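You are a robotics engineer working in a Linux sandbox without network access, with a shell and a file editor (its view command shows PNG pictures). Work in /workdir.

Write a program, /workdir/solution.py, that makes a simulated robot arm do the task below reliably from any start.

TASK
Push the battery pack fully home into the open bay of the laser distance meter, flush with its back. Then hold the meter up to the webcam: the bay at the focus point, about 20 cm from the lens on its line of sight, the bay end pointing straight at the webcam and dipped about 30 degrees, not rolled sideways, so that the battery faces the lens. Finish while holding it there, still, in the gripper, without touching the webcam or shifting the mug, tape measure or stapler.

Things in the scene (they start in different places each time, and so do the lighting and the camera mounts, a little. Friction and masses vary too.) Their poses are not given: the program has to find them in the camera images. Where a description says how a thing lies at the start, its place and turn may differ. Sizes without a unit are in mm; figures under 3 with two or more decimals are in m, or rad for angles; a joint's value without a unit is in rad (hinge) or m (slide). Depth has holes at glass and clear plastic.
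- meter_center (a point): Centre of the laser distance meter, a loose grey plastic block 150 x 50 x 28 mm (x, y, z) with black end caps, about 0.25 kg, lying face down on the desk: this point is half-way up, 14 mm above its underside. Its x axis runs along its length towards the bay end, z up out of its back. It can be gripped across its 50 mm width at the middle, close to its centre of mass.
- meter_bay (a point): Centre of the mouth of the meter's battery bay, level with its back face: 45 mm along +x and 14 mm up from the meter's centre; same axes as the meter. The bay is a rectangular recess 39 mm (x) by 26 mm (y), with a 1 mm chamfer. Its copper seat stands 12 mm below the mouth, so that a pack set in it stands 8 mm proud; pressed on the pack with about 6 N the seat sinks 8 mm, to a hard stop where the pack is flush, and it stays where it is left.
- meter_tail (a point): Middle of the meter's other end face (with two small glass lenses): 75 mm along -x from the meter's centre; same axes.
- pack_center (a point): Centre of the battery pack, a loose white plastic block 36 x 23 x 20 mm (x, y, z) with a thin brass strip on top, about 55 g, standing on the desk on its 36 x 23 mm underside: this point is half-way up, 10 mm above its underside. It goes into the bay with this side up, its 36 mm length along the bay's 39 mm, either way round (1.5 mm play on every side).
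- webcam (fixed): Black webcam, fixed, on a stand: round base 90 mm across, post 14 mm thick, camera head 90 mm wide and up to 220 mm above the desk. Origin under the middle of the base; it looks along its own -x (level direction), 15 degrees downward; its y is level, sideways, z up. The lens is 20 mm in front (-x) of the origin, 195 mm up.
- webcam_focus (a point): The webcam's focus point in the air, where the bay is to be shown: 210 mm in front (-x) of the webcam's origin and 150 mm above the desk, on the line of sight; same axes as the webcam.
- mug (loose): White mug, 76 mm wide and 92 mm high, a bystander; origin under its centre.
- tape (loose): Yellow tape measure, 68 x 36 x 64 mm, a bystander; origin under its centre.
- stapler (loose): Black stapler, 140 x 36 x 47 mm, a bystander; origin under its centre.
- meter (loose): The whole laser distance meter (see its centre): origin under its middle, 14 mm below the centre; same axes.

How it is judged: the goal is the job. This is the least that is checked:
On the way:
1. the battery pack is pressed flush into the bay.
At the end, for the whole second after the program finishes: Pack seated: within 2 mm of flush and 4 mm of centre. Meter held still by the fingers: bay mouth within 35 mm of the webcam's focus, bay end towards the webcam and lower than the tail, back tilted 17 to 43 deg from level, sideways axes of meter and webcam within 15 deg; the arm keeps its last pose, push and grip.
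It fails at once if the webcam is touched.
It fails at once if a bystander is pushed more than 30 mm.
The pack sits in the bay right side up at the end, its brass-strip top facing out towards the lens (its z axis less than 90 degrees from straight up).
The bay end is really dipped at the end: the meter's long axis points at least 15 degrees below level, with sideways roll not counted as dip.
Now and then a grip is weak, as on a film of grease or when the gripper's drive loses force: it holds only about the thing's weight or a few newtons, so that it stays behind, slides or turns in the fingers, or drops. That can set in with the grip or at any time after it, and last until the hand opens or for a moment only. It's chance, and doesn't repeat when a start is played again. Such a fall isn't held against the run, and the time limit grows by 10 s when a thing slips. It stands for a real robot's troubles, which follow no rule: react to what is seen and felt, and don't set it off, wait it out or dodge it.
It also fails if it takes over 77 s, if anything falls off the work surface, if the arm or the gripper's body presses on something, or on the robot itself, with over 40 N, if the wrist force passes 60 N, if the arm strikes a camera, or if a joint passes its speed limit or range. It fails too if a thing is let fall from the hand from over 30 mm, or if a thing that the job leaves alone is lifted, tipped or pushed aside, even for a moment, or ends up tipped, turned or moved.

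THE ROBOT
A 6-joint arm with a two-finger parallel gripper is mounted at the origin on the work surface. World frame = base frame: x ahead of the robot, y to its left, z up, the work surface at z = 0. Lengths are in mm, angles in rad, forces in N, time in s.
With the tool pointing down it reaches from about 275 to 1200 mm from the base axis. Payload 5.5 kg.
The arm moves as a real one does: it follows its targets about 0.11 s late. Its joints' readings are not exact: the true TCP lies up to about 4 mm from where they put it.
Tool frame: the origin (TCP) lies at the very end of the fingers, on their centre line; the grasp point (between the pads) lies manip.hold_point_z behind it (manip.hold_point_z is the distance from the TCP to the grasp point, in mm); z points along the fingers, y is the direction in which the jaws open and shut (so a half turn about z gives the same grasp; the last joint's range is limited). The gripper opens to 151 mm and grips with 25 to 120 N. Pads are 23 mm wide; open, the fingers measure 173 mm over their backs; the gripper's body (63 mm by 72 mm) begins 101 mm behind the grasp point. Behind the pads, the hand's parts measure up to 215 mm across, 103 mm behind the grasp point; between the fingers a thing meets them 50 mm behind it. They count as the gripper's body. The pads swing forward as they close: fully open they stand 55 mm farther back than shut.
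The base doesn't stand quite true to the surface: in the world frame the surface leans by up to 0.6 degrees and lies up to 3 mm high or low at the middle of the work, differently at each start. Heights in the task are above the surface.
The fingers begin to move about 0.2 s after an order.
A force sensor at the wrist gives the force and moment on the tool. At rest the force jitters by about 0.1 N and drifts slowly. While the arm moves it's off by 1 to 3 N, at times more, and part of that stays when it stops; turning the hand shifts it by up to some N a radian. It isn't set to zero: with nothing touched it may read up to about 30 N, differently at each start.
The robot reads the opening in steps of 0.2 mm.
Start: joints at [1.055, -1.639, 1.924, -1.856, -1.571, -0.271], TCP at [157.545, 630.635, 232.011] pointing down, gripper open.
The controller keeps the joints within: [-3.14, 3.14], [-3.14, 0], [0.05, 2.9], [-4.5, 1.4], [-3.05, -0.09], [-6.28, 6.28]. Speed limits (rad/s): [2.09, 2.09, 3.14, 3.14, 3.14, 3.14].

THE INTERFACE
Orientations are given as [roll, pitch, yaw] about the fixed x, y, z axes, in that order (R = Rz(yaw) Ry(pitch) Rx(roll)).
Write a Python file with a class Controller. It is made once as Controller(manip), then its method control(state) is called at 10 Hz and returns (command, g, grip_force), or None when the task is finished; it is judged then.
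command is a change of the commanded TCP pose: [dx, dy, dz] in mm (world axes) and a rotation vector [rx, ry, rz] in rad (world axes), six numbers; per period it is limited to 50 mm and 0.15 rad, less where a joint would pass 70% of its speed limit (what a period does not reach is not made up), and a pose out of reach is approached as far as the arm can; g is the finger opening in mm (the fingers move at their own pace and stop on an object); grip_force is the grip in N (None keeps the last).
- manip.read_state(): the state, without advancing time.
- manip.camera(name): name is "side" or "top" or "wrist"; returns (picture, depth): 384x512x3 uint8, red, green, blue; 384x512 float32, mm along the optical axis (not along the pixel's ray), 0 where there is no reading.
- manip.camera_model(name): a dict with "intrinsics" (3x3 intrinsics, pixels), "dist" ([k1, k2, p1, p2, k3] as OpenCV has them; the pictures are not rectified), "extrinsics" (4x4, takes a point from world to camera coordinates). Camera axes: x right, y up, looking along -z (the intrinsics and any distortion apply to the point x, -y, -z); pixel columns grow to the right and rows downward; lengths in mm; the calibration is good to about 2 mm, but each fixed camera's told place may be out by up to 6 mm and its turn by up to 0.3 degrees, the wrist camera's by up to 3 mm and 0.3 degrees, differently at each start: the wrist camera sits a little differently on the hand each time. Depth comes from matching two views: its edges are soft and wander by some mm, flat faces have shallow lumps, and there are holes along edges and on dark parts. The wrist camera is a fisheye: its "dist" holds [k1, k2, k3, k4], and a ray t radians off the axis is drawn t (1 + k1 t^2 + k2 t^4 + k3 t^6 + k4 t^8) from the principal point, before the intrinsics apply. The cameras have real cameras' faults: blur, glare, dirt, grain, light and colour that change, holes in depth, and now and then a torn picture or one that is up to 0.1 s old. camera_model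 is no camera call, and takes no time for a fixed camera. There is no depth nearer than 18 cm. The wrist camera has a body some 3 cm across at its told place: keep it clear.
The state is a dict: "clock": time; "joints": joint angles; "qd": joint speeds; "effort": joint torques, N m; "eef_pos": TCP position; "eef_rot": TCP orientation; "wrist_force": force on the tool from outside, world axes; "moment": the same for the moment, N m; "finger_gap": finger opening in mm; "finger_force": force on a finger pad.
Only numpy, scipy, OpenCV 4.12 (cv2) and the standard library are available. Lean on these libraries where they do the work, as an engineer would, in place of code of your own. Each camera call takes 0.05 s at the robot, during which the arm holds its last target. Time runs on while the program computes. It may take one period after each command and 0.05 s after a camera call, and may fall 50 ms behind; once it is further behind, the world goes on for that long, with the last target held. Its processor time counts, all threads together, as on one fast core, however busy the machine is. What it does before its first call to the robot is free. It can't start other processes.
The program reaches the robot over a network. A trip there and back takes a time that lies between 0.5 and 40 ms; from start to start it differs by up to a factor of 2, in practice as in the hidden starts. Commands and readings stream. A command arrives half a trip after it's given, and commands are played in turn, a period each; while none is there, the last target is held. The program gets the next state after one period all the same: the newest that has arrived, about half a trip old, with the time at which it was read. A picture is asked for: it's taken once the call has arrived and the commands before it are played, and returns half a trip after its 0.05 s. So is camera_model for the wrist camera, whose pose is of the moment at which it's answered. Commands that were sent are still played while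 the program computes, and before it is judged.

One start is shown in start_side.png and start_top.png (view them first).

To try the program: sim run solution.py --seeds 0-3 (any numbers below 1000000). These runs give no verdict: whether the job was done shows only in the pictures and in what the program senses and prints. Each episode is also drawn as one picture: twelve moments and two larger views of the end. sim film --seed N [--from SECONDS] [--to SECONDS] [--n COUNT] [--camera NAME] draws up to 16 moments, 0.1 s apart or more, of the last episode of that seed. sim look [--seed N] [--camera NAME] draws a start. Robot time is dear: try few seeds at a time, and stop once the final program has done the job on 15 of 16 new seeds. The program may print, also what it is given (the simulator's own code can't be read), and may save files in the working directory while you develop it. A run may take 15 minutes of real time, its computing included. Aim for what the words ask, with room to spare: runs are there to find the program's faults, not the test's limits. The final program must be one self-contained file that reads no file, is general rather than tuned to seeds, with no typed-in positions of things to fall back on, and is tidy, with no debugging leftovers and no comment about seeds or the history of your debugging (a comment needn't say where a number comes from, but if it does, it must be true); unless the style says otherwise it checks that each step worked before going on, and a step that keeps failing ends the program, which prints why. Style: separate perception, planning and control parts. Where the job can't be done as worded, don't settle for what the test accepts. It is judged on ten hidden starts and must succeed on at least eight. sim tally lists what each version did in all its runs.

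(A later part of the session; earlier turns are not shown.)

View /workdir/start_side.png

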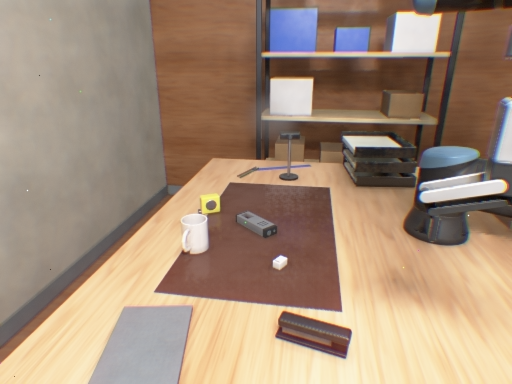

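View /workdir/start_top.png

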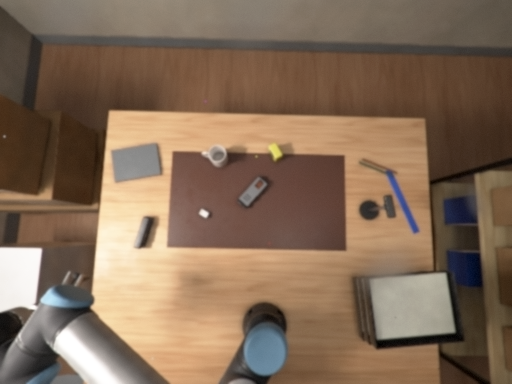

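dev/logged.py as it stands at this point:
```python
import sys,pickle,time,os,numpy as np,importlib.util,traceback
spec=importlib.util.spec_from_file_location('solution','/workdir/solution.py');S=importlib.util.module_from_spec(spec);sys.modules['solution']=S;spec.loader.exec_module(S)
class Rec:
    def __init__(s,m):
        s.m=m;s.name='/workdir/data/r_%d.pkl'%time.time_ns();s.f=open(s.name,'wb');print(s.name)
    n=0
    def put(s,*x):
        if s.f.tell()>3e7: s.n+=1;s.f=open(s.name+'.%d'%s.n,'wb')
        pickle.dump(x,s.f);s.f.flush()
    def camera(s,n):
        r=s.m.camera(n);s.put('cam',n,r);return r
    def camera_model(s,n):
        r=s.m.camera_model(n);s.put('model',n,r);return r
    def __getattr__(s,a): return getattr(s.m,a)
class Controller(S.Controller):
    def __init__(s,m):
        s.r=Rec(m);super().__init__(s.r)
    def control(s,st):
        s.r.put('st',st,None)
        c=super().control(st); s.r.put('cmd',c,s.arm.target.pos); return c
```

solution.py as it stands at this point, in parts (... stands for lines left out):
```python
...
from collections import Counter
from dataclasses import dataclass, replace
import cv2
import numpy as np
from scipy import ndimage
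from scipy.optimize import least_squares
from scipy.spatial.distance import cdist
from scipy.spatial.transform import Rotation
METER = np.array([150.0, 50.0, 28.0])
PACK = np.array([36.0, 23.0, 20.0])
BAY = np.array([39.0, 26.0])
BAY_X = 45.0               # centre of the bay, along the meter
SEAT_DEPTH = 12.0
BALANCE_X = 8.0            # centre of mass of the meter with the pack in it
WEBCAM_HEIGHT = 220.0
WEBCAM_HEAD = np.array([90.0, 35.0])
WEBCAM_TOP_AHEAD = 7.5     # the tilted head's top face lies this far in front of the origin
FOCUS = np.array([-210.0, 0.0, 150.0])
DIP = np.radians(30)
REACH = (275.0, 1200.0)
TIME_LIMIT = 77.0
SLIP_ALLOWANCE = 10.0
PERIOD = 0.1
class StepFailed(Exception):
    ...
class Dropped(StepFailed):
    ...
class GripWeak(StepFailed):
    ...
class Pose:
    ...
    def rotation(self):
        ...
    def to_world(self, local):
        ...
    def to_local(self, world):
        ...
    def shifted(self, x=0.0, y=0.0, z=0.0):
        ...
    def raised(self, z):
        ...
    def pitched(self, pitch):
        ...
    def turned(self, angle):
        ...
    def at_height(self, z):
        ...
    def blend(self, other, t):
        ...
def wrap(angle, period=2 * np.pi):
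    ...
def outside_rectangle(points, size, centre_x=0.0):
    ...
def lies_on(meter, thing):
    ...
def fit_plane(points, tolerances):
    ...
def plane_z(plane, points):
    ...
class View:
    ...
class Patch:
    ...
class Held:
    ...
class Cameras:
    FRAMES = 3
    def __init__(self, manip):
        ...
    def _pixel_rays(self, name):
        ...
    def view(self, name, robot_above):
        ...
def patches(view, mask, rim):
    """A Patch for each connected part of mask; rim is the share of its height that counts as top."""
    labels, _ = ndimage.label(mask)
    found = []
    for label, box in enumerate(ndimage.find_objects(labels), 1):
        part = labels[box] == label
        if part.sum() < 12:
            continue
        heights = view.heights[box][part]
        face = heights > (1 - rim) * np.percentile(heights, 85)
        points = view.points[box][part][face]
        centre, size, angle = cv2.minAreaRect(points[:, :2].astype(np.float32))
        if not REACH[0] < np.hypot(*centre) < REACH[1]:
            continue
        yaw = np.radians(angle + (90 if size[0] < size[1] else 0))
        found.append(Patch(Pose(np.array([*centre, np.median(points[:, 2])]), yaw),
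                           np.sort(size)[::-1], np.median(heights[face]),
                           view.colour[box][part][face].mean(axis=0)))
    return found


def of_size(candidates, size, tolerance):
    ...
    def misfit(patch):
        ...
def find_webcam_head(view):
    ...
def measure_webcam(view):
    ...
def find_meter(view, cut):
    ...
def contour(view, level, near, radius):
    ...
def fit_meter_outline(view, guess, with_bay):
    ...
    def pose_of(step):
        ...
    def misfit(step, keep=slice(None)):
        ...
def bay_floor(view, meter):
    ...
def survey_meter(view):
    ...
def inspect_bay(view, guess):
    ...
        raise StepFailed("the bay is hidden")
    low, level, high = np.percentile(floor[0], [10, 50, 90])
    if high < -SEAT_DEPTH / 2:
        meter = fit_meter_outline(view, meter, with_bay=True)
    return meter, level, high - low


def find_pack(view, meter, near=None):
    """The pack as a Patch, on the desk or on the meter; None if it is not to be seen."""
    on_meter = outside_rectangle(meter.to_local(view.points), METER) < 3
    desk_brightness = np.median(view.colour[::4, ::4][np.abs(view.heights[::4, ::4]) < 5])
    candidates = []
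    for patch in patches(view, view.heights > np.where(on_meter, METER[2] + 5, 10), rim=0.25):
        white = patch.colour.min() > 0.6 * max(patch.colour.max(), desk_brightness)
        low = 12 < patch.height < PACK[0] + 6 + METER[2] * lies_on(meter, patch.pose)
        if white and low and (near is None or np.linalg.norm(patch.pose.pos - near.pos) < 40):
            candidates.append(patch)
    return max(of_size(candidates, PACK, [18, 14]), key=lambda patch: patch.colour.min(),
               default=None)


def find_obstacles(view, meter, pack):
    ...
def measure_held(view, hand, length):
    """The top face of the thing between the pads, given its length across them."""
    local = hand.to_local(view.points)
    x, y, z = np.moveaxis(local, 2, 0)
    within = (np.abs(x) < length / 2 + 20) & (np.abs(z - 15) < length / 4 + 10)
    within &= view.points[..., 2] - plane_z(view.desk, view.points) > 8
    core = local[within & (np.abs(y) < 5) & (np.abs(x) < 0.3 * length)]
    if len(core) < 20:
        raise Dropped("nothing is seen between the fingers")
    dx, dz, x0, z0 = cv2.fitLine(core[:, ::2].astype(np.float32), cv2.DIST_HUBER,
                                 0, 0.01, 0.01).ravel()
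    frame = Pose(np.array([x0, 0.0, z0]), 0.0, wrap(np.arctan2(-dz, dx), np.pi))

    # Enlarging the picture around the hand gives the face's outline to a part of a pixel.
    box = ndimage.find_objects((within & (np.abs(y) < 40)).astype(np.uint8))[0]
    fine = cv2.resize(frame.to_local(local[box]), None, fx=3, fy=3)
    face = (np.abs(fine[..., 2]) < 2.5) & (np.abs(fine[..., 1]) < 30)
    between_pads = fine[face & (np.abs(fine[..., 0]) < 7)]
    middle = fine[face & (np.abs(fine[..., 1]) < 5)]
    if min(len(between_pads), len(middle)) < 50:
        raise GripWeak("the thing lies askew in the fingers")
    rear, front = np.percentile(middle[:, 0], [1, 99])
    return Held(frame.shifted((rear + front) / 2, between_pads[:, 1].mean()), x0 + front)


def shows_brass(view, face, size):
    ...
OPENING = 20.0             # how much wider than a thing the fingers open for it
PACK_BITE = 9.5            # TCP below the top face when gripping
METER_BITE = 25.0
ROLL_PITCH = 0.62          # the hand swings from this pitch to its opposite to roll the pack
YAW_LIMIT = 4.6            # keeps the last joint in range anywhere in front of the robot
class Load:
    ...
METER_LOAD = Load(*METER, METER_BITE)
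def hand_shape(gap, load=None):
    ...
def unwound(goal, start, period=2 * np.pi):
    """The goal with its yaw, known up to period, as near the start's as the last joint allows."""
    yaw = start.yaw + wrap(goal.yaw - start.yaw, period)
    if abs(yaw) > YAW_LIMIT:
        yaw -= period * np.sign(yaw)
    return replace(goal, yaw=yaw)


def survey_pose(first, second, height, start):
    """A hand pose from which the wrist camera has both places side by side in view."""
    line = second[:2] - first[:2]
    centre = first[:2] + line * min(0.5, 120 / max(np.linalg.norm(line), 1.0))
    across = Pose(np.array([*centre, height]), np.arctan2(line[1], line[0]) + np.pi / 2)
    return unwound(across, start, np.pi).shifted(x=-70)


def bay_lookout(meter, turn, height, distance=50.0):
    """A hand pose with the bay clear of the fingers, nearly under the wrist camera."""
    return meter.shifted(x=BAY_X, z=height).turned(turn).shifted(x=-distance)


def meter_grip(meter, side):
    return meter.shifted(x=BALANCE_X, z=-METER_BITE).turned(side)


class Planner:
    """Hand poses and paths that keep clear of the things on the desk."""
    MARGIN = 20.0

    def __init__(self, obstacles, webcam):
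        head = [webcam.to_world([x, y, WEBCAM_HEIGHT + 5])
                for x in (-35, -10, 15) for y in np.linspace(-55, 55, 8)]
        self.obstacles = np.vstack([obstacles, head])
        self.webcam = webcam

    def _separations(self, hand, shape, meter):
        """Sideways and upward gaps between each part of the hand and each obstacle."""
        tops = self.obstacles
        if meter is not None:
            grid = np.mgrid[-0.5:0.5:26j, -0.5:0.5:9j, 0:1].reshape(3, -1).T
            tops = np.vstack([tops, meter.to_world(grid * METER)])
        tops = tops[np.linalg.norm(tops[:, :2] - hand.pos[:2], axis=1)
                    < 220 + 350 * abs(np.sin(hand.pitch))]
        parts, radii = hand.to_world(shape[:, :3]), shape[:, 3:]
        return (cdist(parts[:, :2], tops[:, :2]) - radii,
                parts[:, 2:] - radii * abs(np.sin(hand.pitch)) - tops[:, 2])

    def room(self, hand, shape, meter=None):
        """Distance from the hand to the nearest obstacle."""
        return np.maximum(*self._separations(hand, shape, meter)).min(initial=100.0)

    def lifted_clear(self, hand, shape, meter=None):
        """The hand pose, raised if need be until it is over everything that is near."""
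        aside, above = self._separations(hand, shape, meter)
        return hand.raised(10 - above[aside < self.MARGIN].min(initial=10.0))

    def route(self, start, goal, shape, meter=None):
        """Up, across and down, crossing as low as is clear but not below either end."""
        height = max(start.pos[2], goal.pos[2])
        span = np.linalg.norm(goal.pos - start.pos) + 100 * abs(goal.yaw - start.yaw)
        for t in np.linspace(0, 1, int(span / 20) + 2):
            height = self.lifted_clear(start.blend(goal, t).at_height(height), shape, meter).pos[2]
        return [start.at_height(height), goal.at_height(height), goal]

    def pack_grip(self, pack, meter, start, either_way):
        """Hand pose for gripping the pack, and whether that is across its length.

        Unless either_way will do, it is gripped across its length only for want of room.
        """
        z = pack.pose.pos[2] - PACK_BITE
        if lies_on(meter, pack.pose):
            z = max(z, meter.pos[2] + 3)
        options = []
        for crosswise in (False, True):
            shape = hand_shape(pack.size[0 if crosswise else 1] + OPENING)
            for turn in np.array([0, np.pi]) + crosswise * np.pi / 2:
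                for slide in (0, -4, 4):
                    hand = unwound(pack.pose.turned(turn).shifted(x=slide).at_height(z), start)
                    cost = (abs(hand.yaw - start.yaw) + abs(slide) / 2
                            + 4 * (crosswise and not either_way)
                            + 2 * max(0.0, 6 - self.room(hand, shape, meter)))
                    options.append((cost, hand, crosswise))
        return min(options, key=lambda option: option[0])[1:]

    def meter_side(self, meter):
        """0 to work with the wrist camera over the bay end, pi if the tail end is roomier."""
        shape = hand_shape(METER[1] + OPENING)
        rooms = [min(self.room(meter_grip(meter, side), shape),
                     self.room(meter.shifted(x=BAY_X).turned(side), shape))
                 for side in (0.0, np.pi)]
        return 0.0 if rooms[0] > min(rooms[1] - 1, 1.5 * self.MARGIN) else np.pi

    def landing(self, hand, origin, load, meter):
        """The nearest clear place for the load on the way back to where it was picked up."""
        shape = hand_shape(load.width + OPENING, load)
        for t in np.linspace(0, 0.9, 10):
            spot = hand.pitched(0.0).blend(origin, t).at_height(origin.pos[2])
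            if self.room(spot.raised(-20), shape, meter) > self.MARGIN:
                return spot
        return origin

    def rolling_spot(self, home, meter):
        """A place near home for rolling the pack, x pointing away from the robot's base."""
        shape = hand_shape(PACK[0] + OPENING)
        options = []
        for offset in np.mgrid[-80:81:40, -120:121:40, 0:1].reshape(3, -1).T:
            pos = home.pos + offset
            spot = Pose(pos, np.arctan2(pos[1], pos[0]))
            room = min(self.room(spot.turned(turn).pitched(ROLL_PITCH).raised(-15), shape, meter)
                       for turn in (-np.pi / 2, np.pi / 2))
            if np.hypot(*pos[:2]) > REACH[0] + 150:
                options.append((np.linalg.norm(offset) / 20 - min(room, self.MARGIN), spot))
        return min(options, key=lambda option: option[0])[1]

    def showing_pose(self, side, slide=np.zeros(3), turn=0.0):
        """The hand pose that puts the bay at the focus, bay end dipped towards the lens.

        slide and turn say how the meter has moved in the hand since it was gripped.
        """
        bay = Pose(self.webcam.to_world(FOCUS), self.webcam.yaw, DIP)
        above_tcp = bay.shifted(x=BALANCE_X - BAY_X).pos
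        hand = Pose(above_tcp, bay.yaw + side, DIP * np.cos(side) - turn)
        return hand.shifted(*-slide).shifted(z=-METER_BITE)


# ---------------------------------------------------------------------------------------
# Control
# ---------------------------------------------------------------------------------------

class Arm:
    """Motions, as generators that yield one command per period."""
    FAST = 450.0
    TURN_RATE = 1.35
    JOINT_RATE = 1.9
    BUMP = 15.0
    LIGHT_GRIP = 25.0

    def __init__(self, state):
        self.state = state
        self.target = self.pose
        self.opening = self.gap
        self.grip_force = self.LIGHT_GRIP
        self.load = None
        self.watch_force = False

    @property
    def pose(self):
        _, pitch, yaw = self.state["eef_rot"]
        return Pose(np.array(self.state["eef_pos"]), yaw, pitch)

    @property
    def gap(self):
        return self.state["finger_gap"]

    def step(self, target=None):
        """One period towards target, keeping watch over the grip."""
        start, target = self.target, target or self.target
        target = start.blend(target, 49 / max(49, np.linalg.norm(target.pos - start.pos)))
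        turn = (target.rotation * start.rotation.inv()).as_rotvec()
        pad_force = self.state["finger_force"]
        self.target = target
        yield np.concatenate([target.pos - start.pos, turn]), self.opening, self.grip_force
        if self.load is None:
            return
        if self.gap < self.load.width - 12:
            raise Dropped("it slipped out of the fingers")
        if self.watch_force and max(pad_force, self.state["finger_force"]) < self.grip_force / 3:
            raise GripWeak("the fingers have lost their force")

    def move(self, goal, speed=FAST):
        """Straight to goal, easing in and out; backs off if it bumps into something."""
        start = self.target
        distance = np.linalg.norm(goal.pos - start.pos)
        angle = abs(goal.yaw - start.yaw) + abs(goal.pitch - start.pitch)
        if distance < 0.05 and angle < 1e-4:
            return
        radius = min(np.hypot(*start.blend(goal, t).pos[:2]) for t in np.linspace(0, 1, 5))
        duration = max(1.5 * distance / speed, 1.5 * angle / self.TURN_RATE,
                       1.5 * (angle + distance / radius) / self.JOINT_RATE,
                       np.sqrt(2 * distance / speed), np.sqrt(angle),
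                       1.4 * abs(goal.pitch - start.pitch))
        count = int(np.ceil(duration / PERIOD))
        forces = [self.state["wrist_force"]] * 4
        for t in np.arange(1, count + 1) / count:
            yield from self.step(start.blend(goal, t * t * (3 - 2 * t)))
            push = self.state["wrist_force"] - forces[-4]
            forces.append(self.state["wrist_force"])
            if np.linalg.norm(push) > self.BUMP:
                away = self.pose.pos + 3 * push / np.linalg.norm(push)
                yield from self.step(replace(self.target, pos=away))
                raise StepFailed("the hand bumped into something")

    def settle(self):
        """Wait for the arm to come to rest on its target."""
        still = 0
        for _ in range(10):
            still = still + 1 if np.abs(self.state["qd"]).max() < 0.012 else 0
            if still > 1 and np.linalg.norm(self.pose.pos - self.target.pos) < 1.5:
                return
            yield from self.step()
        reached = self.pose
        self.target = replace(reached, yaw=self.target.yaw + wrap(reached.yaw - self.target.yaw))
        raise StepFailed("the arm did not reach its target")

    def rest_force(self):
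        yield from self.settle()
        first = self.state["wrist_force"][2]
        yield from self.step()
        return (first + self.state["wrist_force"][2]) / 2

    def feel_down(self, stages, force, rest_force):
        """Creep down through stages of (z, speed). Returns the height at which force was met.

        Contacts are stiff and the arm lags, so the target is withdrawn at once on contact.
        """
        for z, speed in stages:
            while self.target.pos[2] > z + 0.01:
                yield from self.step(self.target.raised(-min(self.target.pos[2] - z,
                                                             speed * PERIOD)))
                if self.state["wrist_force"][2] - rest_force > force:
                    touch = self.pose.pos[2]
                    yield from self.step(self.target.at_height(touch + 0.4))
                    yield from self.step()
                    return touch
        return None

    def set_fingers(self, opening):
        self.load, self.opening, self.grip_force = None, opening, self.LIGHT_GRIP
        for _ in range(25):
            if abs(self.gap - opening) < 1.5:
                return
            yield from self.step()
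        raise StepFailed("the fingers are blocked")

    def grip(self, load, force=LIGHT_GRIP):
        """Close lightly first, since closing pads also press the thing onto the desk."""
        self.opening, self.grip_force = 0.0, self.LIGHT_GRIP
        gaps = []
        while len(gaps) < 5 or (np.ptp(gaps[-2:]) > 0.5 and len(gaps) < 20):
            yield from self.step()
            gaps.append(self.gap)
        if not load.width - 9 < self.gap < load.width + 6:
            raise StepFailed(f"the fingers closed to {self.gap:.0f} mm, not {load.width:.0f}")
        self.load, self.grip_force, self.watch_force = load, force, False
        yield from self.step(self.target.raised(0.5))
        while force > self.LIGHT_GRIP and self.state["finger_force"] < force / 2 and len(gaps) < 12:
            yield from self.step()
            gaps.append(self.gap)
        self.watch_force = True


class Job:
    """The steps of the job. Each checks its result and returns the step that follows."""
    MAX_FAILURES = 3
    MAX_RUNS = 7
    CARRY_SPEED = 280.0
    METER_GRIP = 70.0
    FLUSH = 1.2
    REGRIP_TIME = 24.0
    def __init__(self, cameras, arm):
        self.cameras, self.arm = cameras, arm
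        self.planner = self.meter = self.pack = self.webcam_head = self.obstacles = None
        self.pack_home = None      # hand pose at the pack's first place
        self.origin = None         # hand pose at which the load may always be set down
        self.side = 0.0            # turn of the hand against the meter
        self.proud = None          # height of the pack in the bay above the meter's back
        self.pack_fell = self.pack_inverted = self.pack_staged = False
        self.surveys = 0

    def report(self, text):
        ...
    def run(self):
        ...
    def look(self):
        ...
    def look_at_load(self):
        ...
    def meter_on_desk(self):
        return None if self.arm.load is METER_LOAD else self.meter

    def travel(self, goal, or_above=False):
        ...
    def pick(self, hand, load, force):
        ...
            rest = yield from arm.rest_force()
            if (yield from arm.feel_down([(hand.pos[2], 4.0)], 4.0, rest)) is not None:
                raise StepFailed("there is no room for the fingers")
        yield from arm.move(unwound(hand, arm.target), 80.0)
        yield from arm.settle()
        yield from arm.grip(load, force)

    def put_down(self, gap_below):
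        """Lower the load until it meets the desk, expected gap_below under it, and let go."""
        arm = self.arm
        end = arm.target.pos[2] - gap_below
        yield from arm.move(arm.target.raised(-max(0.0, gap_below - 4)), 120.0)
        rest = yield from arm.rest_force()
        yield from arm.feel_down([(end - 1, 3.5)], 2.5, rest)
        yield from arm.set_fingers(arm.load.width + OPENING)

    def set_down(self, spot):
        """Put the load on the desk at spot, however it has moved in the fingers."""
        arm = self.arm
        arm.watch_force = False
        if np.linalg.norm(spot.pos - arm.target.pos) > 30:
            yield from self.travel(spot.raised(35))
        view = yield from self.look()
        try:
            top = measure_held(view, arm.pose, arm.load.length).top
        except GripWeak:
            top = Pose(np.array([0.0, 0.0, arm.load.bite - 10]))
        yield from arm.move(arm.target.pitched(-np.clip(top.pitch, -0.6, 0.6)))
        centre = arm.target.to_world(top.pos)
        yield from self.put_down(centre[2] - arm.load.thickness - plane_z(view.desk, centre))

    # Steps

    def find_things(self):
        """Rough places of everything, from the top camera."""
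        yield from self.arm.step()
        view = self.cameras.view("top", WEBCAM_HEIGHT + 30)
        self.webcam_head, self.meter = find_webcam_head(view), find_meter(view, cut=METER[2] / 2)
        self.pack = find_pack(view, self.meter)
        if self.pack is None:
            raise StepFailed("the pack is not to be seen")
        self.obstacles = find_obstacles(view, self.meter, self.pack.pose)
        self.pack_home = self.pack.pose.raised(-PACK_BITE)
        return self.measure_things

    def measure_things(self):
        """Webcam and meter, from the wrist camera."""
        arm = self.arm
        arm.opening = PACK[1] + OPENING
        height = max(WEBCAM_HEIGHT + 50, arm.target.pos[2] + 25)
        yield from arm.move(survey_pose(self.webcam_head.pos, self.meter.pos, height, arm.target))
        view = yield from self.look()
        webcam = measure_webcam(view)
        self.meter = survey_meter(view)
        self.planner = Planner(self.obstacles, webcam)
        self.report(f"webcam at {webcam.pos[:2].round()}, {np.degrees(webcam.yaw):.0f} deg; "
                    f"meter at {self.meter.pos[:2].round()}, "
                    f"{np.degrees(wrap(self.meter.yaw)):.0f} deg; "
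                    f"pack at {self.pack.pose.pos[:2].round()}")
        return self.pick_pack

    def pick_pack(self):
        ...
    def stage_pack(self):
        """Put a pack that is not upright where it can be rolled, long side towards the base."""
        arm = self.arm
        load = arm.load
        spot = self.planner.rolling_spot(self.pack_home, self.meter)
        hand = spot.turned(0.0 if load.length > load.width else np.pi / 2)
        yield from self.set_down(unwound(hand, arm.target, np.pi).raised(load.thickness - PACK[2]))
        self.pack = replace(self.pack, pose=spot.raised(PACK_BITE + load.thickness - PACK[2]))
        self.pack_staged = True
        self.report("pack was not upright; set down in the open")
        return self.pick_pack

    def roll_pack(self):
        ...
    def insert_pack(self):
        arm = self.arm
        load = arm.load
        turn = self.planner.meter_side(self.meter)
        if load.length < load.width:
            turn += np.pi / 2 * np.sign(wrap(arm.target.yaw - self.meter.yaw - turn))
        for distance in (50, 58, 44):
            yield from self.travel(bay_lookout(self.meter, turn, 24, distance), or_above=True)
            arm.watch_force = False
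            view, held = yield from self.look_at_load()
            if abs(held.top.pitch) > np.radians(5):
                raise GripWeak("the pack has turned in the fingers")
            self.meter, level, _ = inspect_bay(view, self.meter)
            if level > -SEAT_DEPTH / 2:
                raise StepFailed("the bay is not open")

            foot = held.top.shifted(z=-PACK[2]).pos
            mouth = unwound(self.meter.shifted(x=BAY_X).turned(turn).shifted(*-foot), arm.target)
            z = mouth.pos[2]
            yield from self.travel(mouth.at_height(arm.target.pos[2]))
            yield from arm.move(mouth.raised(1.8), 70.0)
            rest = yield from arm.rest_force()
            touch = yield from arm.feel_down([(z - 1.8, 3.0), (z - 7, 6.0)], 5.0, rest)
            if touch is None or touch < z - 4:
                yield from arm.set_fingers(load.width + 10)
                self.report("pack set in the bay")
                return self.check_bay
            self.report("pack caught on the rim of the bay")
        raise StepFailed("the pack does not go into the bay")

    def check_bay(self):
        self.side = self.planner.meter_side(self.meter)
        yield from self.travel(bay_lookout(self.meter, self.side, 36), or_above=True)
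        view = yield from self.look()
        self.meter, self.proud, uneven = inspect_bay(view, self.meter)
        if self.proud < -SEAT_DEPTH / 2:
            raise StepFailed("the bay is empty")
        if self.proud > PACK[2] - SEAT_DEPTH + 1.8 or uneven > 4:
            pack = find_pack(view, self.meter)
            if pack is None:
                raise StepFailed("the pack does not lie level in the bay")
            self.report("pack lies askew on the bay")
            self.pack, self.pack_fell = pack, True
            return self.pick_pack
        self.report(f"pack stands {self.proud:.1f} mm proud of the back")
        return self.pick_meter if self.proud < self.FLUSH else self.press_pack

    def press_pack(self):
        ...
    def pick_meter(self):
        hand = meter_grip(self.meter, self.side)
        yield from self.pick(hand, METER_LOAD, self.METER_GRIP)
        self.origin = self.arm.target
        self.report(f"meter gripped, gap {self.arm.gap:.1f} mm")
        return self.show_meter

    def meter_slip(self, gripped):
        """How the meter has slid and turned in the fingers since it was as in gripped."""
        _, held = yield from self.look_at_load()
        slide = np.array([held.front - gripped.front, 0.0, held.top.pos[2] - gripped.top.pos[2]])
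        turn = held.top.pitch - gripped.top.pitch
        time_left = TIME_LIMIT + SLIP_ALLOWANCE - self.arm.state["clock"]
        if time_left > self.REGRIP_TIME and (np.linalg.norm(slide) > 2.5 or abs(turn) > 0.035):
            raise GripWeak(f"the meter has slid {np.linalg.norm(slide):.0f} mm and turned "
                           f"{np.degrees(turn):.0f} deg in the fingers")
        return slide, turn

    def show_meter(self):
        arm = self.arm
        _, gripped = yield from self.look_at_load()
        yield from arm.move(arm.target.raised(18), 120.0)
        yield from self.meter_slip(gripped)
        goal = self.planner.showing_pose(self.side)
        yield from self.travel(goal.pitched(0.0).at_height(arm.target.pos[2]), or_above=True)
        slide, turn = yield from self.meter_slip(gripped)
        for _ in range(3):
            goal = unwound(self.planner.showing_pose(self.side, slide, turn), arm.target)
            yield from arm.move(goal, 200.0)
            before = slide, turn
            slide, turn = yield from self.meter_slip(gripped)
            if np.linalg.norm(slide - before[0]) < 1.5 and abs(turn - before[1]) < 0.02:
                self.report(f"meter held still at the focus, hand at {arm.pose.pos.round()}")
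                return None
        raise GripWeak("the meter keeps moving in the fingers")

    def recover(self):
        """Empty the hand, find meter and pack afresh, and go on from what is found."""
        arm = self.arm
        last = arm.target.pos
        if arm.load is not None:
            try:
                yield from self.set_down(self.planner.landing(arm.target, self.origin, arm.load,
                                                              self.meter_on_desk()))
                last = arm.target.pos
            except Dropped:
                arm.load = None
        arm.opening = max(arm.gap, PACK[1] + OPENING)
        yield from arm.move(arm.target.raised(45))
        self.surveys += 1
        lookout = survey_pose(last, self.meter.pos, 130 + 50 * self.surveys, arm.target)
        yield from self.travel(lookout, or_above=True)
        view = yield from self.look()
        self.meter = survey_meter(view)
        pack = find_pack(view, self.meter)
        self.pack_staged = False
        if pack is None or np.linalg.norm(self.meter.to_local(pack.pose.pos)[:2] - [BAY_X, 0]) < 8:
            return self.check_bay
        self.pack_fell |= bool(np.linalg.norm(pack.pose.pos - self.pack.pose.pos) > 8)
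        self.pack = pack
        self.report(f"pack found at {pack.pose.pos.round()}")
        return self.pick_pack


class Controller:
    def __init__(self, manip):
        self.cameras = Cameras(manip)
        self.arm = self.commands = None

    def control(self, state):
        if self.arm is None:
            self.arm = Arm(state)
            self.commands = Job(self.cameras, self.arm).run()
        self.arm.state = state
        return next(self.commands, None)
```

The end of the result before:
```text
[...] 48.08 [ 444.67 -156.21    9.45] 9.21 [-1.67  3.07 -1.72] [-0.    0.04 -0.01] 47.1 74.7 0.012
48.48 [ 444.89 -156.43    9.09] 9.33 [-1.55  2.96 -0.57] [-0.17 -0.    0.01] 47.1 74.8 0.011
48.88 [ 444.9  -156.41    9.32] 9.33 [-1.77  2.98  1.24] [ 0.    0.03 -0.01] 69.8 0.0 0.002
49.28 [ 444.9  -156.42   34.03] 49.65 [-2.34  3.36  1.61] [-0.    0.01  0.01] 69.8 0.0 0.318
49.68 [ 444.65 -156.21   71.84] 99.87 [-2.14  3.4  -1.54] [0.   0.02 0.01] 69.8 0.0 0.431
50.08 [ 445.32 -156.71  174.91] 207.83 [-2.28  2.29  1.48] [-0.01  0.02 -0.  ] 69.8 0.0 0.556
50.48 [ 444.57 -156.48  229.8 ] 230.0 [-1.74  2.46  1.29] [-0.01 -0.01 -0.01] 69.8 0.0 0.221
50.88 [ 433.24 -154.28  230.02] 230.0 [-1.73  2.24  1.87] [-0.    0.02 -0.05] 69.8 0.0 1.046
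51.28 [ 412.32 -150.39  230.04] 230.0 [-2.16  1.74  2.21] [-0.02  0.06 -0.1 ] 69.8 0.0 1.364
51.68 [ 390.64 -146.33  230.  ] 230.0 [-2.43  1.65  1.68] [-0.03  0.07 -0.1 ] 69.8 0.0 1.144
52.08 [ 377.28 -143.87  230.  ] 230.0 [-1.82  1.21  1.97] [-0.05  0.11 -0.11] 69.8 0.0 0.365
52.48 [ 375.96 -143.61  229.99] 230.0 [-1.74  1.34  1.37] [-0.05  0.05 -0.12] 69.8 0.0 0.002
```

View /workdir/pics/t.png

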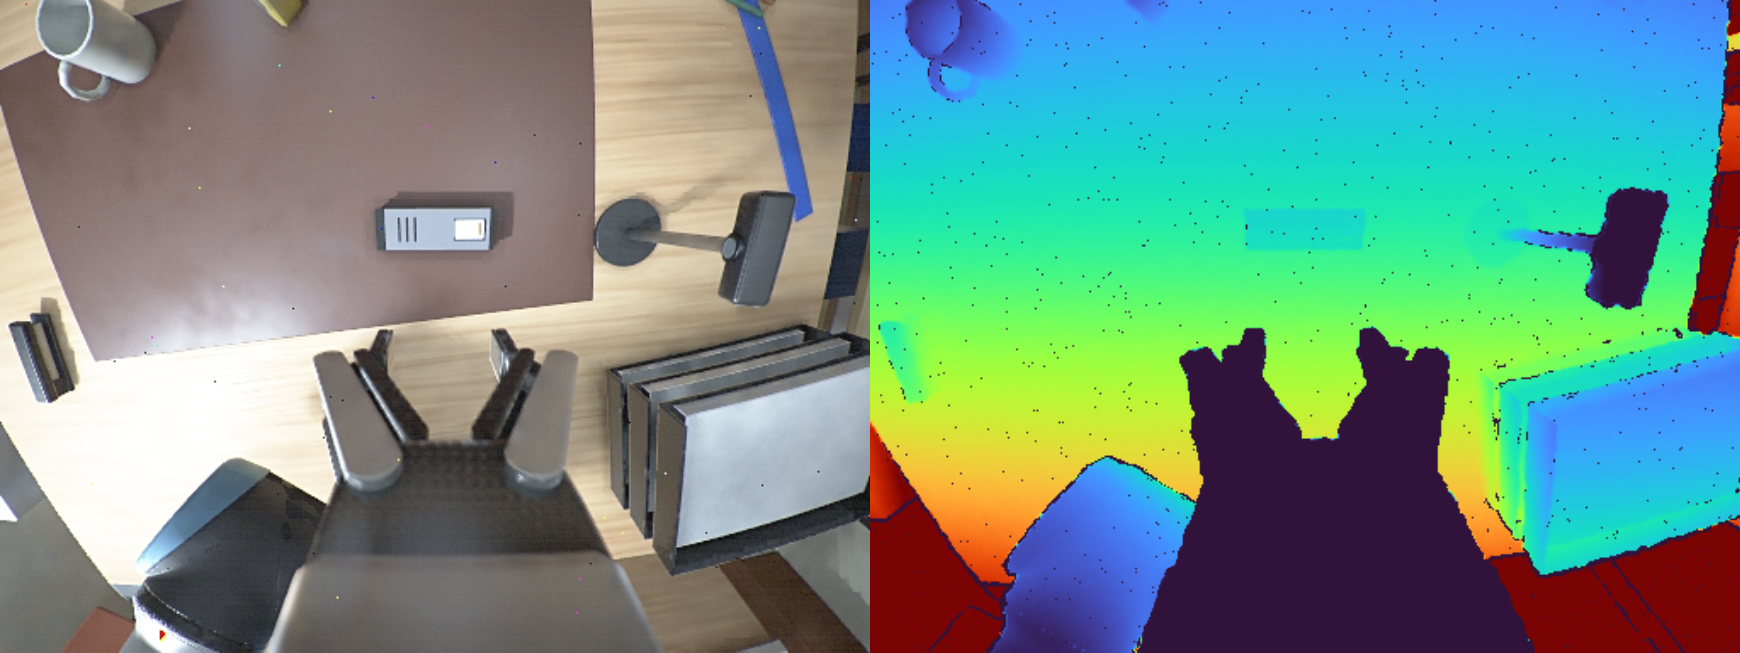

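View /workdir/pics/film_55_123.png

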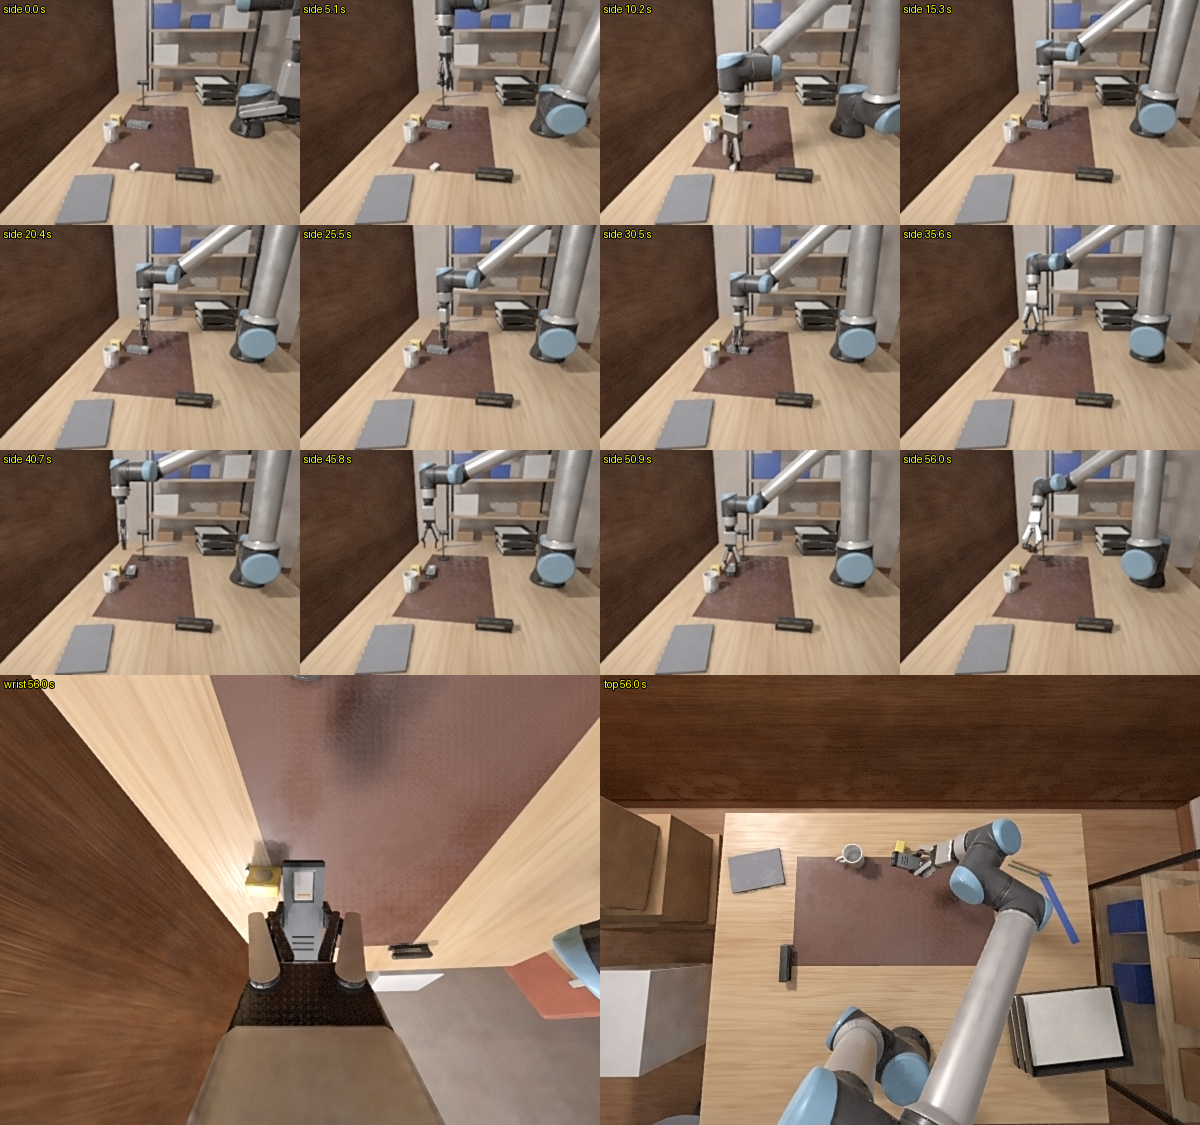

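```bash
cd /workdir; python3 - <<'E'
s=open('solution.py').read()
def rep(a,b):
    global s
    assert s.count(a)==1,(s.count(a),a)
    s=s.replace(a,b)
def between(a,b,new):
    global s
    i=s.index(a);j=s.index(b,i);s=s[:i]+new+s[j:]
rep('''        if part.sum() < 12:
''','''        cut_off = any(span.start == 0 or span.stop == end for span, end in zip(box, mask.shape))
        if part.sum() < 12 or cut_off:
''')
rep('''    """A Patch for each connected part of mask; rim is the share of its height that counts as top."""''',
'''    """A Patch for each whole, connected part of mask, from the upper share rim of its height."""''')
rep('raise Dropped("nothing is seen between the fingers")','raise GripWeak("no top face is seen between the fingers")')
rep('''def find_pack(view, meter, near=None):
    """The pack as a Patch, on the desk or on the meter; None if it is not to be seen."""''',
'''def find_pack(view, meter, near=None, radius=40.0):
    """The pack as a Patch, on the desk or on the meter; None if it is not to be seen."""''')
rep('''        if white and low and (near is None or np.linalg.norm(patch.pose.pos - near.pos) < 40):''',
'''        if white and low and (near is None or np.hypot(*(patch.pose.pos - near.pos)[:2]) < radius):''')
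between('def survey_pose','def bay_lookout','''def survey_pose(first, second, height, start):
    """A hand pose from which the wrist camera has both places in view, the first best."""
    line = second.pos[:2] - first.pos[:2]
    distance = max(np.linalg.norm(line), 1.0)
    centre = first.pos[:2] + line * min(0.5, 120 / distance)
    # The picture is wide, so places far apart are put side by side.
    yaw = start.yaw if distance < 120 else np.arctan2(line[1], line[0]) + np.pi / 2
    return unwound(Pose(np.array([*centre, height]), yaw), start, np.pi).shifted(x=-70)


''')
rep("survey_pose(self.webcam_head.pos, self.meter.pos, height, arm.target)","survey_pose(self.webcam_head, self.meter, height, arm.target)")
rep("FAST = 450.0","FAST = 410.0")
rep('''        if self.watch_force and max(pad_force, self.state["finger_force"]) < self.grip_force / 3:
''','''        if self.watch_force and max(pad_force, self.state["finger_force"]) < 0.7 * self.grip_force:
''')
between('    def settle(','    def rest_force','''    def settle(self):
        """Wait for the arm to come to rest, and make up for what it has not reached."""
        for _ in range(3):
            still = 0
            for _ in range(10):
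                still = still + 1 if np.abs(self.state["qd"]).max() < 0.012 else 0
                if still > 1:
                    break
                yield from self.step()
            goal, reached = self.target, self.pose
            yaw_error = wrap(reached.yaw - goal.yaw)
            if np.linalg.norm(reached.pos - goal.pos) < 1.5 and abs(yaw_error) < 0.01:
                return
            self.target = replace(reached, yaw=goal.yaw + yaw_error)
            yield from self.move(goal, 100.0)
        raise StepFailed("the arm does not reach its target")

''')
between('        self.load, self.grip_force, self.watch_force = load','class Job','''        self.load, self.grip_force, self.watch_force = load, force, False
        yield from self.step(self.target.raised(0.5))
        for _ in range(4):
            if self.state["finger_force"] < 0.7 * force:
                yield from self.step()
        self.watch_force = True


''')
rep("REGRIP_TIME = 24.0","REGRIP_TIME = 18.0")
rep("        self.surveys = 0\n","")
between('    def put_down','    # Steps','''    def set_down(self, spot):
        """Put the load on the desk at spot, however it has moved in the fingers.

        Returns the pose at which it is left, with the hand's yaw.
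        """
        arm = self.arm
        load, arm.watch_force = arm.load, False
        x, y, z = spot.to_local(arm.target.pos)
        if np.hypot(x, y) > 3 or z > 35 or abs(spot.yaw - arm.target.yaw) > 0.05:
            yield from self.travel(spot.raised(35))
        view = yield from self.look()
        try:
            held = measure_held(view, arm.pose, load.length)
        except GripWeak:
            held = Held(Pose(np.array([0.0, 0.0, load.bite - 10])), load.length / 2)
        yield from arm.move(arm.target.pitched(-np.clip(held.top.pitch, -0.6, 0.6)))

        top = arm.target.to_world(held.top.pos)
        drop = top[2] - load.thickness - plane_z(view.desk, top)
        end = arm.target.pos[2] - drop
        yield from arm.move(arm.target.raised(-max(0.0, drop - 3)), 120.0)
        rest = yield from arm.rest_force()
        yield from arm.feel_down([(end - 1, 3.5)], 2.5, rest)
        yield from arm.set_fingers(load.width + OPENING)
        left = Pose(top, arm.target.yaw).raised(-drop)
        return left.shifted(x=held.front - held.top.pos[0] - load.length / 2)

''')
rep('''        yield from self.set_down(unwound(hand, arm.target, np.pi).raised(load.thickness - PACK[2]))
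        self.pack = replace(self.pack, pose=spot.raised(PACK_BITE + load.thickness - PACK[2]))
''','''        hand = unwound(hand, arm.target, np.pi).raised(load.thickness - PACK[2])
        left = yield from self.set_down(hand)
        self.pack = replace(self.pack, pose=replace(left, yaw=spot.yaw))
''')
rep('''            foot = held.top.shifted(z=-PACK[2]).pos
            mouth = unwound(self.meter.shifted(x=BAY_X).turned(turn).shifted(*-foot), arm.target)
''','''            foot = arm.target.to_local(arm.pose.to_world(held.top.shifted(z=-PACK[2]).pos))
            mouth = unwound(self.meter.shifted(x=BAY_X).turned(turn).shifted(*-foot), arm.target)
''')
rep("            pack = find_pack(view, self.meter)\n            if pack is None:\n                raise StepFailed(\"the pack does not lie","            pack = find_pack(view, self.meter, near=self.meter.shifted(x=BAY_X))\n            if pack is None:\n                raise StepFailed(\"the pack does not lie")
between('    def meter_slip','    def show_meter','''    def meter_slip(self, gripped):
        """How the meter has slid and turned in the fingers since it was as in gripped.

        A slip calls for a new grip, unless there is no longer time for one.
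        """
        arm = self.arm
        arm.watch_force = arm.state["clock"] < TIME_LIMIT + SLIP_ALLOWANCE - self.REGRIP_TIME
        _, held = yield from self.look_at_load()
        slide = np.array([held.front - gripped.front, 0.0, held.top.pos[2] - gripped.top.pos[2]])
        turn = held.top.pitch - gripped.top.pitch
        if arm.watch_force and (np.linalg.norm(slide) > 2.5 or abs(turn) > np.radians(2)):
            raise GripWeak(f"the meter has slid {np.linalg.norm(slide):.0f} mm and turned "
                           f"{np.degrees(turn):.0f} deg in the fingers")
        return slide, turn

''')
between('    def recover','class Controller','''    def recover(self):
        """Set down what is still in the fingers, to grip it afresh; else go and search."""
        arm = self.arm
        load = arm.load
        self.pack_staged = False
        if load is None:
            return self.search
        spot = self.planner.landing(arm.target, self.origin, load, self.meter_on_desk())
        left = yield from self.set_down(spot)
        self.report("set down for a new grip")
        if load is METER_LOAD:
            self.meter = left.turned(-self.side)
            return self.check_bay
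        self.pack_fell = True
        self.pack = replace(self.pack, pose=left.turned(np.pi / 2 * (load.length < load.width)))
        return self.pick_pack

    def search(self):
        """Find meter and pack afresh around the hand, and go on from where they are."""
        arm = self.arm
        here = arm.target
        if arm.opening == 0:
            yield from arm.set_fingers(arm.gap + OPENING)
        yield from arm.move(here.raised(40))
        other = here if self.meter_lifted else self.meter
        missing = "the pack is not to be seen"
        for height, turn in ((170, 0.0), (240, np.pi / 2), (300, np.pi)):
            lookout = survey_pose(here, other, height, here)
            yield from self.travel(lookout.shifted(x=70).turned(turn).shifted(x=-70), or_above=True)
            view = yield from self.look()
            try:
                self.meter, self.meter_lifted = survey_meter(view), False
            except StepFailed as failure:
                missing = str(failure)
                continue
            if np.median(bay_floor(view, self.meter)[0]) > -SEAT_DEPTH / 2:
                return self.check_bay
            pack = find_pack(view, self.meter, near=here, radius=height + 50)
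            if pack is not None:
                self.pack_fell |= bool(np.linalg.norm(pack.pose.pos - self.pack.pose.pos) > 8)
                self.pack = pack
                self.report(f"pack found at {pack.pose.pos.round()}")
                return self.pick_pack
        yield from self.travel(here.at_height(arm.target.pos[2]).pitched(0.0))
        raise StepFailed(missing)


''')
rep("self.pack_fell = self.pack_inverted = self.pack_staged = False\n","self.pack_fell = self.pack_inverted = self.pack_staged = self.meter_lifted = False\n")
rep('''        self.origin = self.arm.target
''','''        self.origin, self.meter_lifted = self.arm.target, True
''')
rep('''            self.meter = left.turned(-self.side)
''','''            self.meter, self.meter_lifted = left.turned(-self.side), False
''')
rep("return None if self.arm.load is METER_LOAD else self.meter","return None if self.meter_lifted else self.meter")
open('solution.py','w').write(s)
E
rm data/r_*; sim run dev/logged.py --seeds 200-207
```

```text
seed 200: ran (39.02 s, 0.33 s of it while the program computed)
  peaks (forces smoothed over 0.04 s; joint_speed as a share of its limit): {'wrist_N': 17.03, 'joint_speed': 0.62}
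  printed:
    /workdir/data/r_1799219060419733640.pkl
      4.4 s  webcam at [ 492. -458.], -97 deg; meter at [605. 100.], -29 deg; pack at [501. 358.]
     11.8 s  pack gripped, gap 21.3 mm
     18.8 s  pack set in the bay
     19.9 s  pack stands 7.7 mm proud of the back
     26.4 s  pack pressed 7.9 mm to a hard stop
     27.7 s  pack stands 0.1 mm proud of the back
     30.6 s  meter gripped, gap 47.6 mm
     37.4 s  meter held still at the focus, hand at [ 522. -205.  147.]
seed 201: ran (40.95 s, 0.29 s of it while the program computed)
  peaks (forces smoothed over 0.04 s; joint_speed as a share of its limit): {'wrist_N': 16.49, 'joint_speed': 0.55}
  printed:
    /workdir/data/r_1799219060411030607.pkl
      4.4 s  webcam at [ 584. -393.], -88 deg; meter at [507.  37.], 161 deg; pack at [418. 262.]
     11.1 s  pack gripped, gap 21.3 mm
     19.1 s  pack set in the bay
     20.4 s  pack stands 7.7 mm proud of the back
     26.5 s  pack pressed 7.7 mm to a hard stop
     27.9 s  pack stands 0.1 mm proud of the back
     30.8 s  meter gripped, gap 47.8 mm
     39.4 s  meter held still at the focus, hand at [ 576. -138.  139.]
seed 202: ran (41.66 s, 0.32 s of it while the program computed)
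  peaks (forces smoothed over 0.04 s; joint_speed as a share of its limit): {'wrist_N': 16.21, 'joint_speed': 0.6}
  printed:
    /workdir/data/r_1799219060406535511.pkl
      4.5 s  webcam at [ 542. -453.], -82 deg; meter at [510. -82.], 107 deg; pack at [595. 235.]
     11.6 s  pack gripped, gap 21.3 mm
     20.6 s  pack set in the bay
     21.9 s  pack stands 7.8 mm proud of the back
     28.4 s  pack pressed 7.7 mm to a hard stop
     29.8 s  pack stands 0.1 mm proud of the back
     32.7 s  meter gripped, gap 47.6 mm
     40.0 s  meter held still at the focus, hand at [ 506. -201.  142.]
seed 203: ran (39.93 s, 0.38 s of it while the program computed)
  peaks (forces smoothed over 0.04 s; joint_speed as a share of its limit): {'wrist_N': 16.92, 'joint_speed': 0.54}
  printed:
    /workdir/data/r_1799219060409558703.pkl
      4.0 s  webcam at [ 598. -270.], -101 deg; meter at [601. -23.], 144 deg; pack at [586. 359.]
     10.6 s  pack gripped, gap 21.3 mm
     18.6 s  pack set in the bay
     19.9 s  pack stands 7.8 mm proud of the back
     26.2 s  pack pressed 7.9 mm to a hard stop
     27.6 s  pack stands 0.1 mm proud of the back
     30.6 s  meter gripped, gap 47.6 mm
     38.3 s  meter held still at the focus, hand at [646. -21. 149.]
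seed 204: ran (37.62 s, 0.23 s of it while the program computed)
  peaks (forces smoothed over 0.04 s; joint_speed as a share of its limit): {'wrist_N': 16.78, 'joint_speed': 0.52}
  printed:
    /workdir/data/r_1799219152315828800.pkl
      4.2 s  webcam at [ 622. -357.], -103 deg; meter at [511. 176.], -53 deg; pack at [404. 406.]
     11.4 s  pack gripped, gap 21.3 mm
     18.4 s  pack set in the bay
     19.7 s  pack stands 7.6 mm proud of the back
     26.1 s  pack pressed 7.6 mm to a hard stop
     27.6 s  pack stands 0.1 mm proud of the back
     30.4 s  meter gripped, gap 47.6 mm
     36.0 s  meter held still at the focus, hand at [ 677. -109.  146.]
seed 205: ran (42.72 s, 0.07 s of it while the program computed)
  peaks (forces smoothed over 0.04 s; joint_speed as a share of its limit): {'wrist_N': 17.02, 'joint_speed': 0.48}
  printed:
    /workdir/data/r_1799219156612094921.pkl
      4.4 s  webcam at [ 518. -322.], -87 deg; meter at [667.  42.], -44 deg; pack at [459. 179.]
     10.7 s  pack gripped, gap 21.0 mm
     21.5 s  pack set in the bay
     22.7 s  pack stands 7.5 mm proud of the back
     30.2 s  pack pressed 7.7 mm to a hard stop
     31.5 s  pack stands -0.0 mm proud of the back
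     34.4 s  meter gripped, gap 47.3 mm
     41.1 s  meter held still at the focus, hand at [505. -68. 150.]
seed 206: ran (40.82 s, 0.37 s of it while the program computed)
  peaks (forces smoothed over 0.04 s; joint_speed as a share of its limit): {'wrist_N': 17.1, 'joint_speed': 0.6}
  printed:
    /workdir/data/r_1799219158848812806.pkl
      4.1 s  webcam at [ 512. -318.], -77 deg; meter at [469.   7.], 149 deg; pack at [600. 381.]
     11.2 s  pack gripped, gap 21.3 mm
     20.2 s  pack set in the bay
     21.5 s  pack stands 7.7 mm proud of the back
     28.0 s  pack pressed 7.8 mm to a hard stop
     29.4 s  pack stands -0.0 mm proud of the back
     32.3 s  meter gripped, gap 47.6 mm
     39.2 s  meter held still at the focus, hand at [455. -70. 143.]
seed 207: ran (36.3 s, 0.25 s of it while the program computed)
  peaks (forces smoothed over 0.04 s; joint_speed as a share of its limit): {'wrist_N': 19.14, 'joint_speed': 0.58}
  printed:
    /workdir/data/r_1799219159754916304.pkl
      3.9 s  webcam at [ 506. -248.], -88 deg; meter at [554. -20.], -109 deg; pack at [574. 228.]
     10.4 s  pack gripped, gap 21.0 mm
     17.3 s  pack set in the bay
     18.6 s  pack stands 7.6 mm proud of the back
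     25.7 s  pack pressed 7.7 mm to a hard stop
     27.1 s  pack stands 0.1 mm proud of the back
     30.0 s  meter gripped, gap 47.3 mm
     34.7 s  meter held still at the focus, hand at [499.   7. 153.]
seed 200 drawn, picture: /workdir/pics/film_63_200.png
seed 201 drawn, picture: /workdir/pics/film_63_201.png
seed 202 drawn, picture: /workdir/pics/film_63_202.png
seed 203 drawn, picture: /workdir/pics/film_63_203.png
seed 204 drawn, picture: /workdir/pics/film_63_204.png
seed 205 drawn, picture: /workdir/pics/film_63_205.png
seed 206 drawn, picture: /workdir/pics/film_63_206.png
seed 207 drawn, picture: /workdir/pics/film_63_207.png
8 run
```

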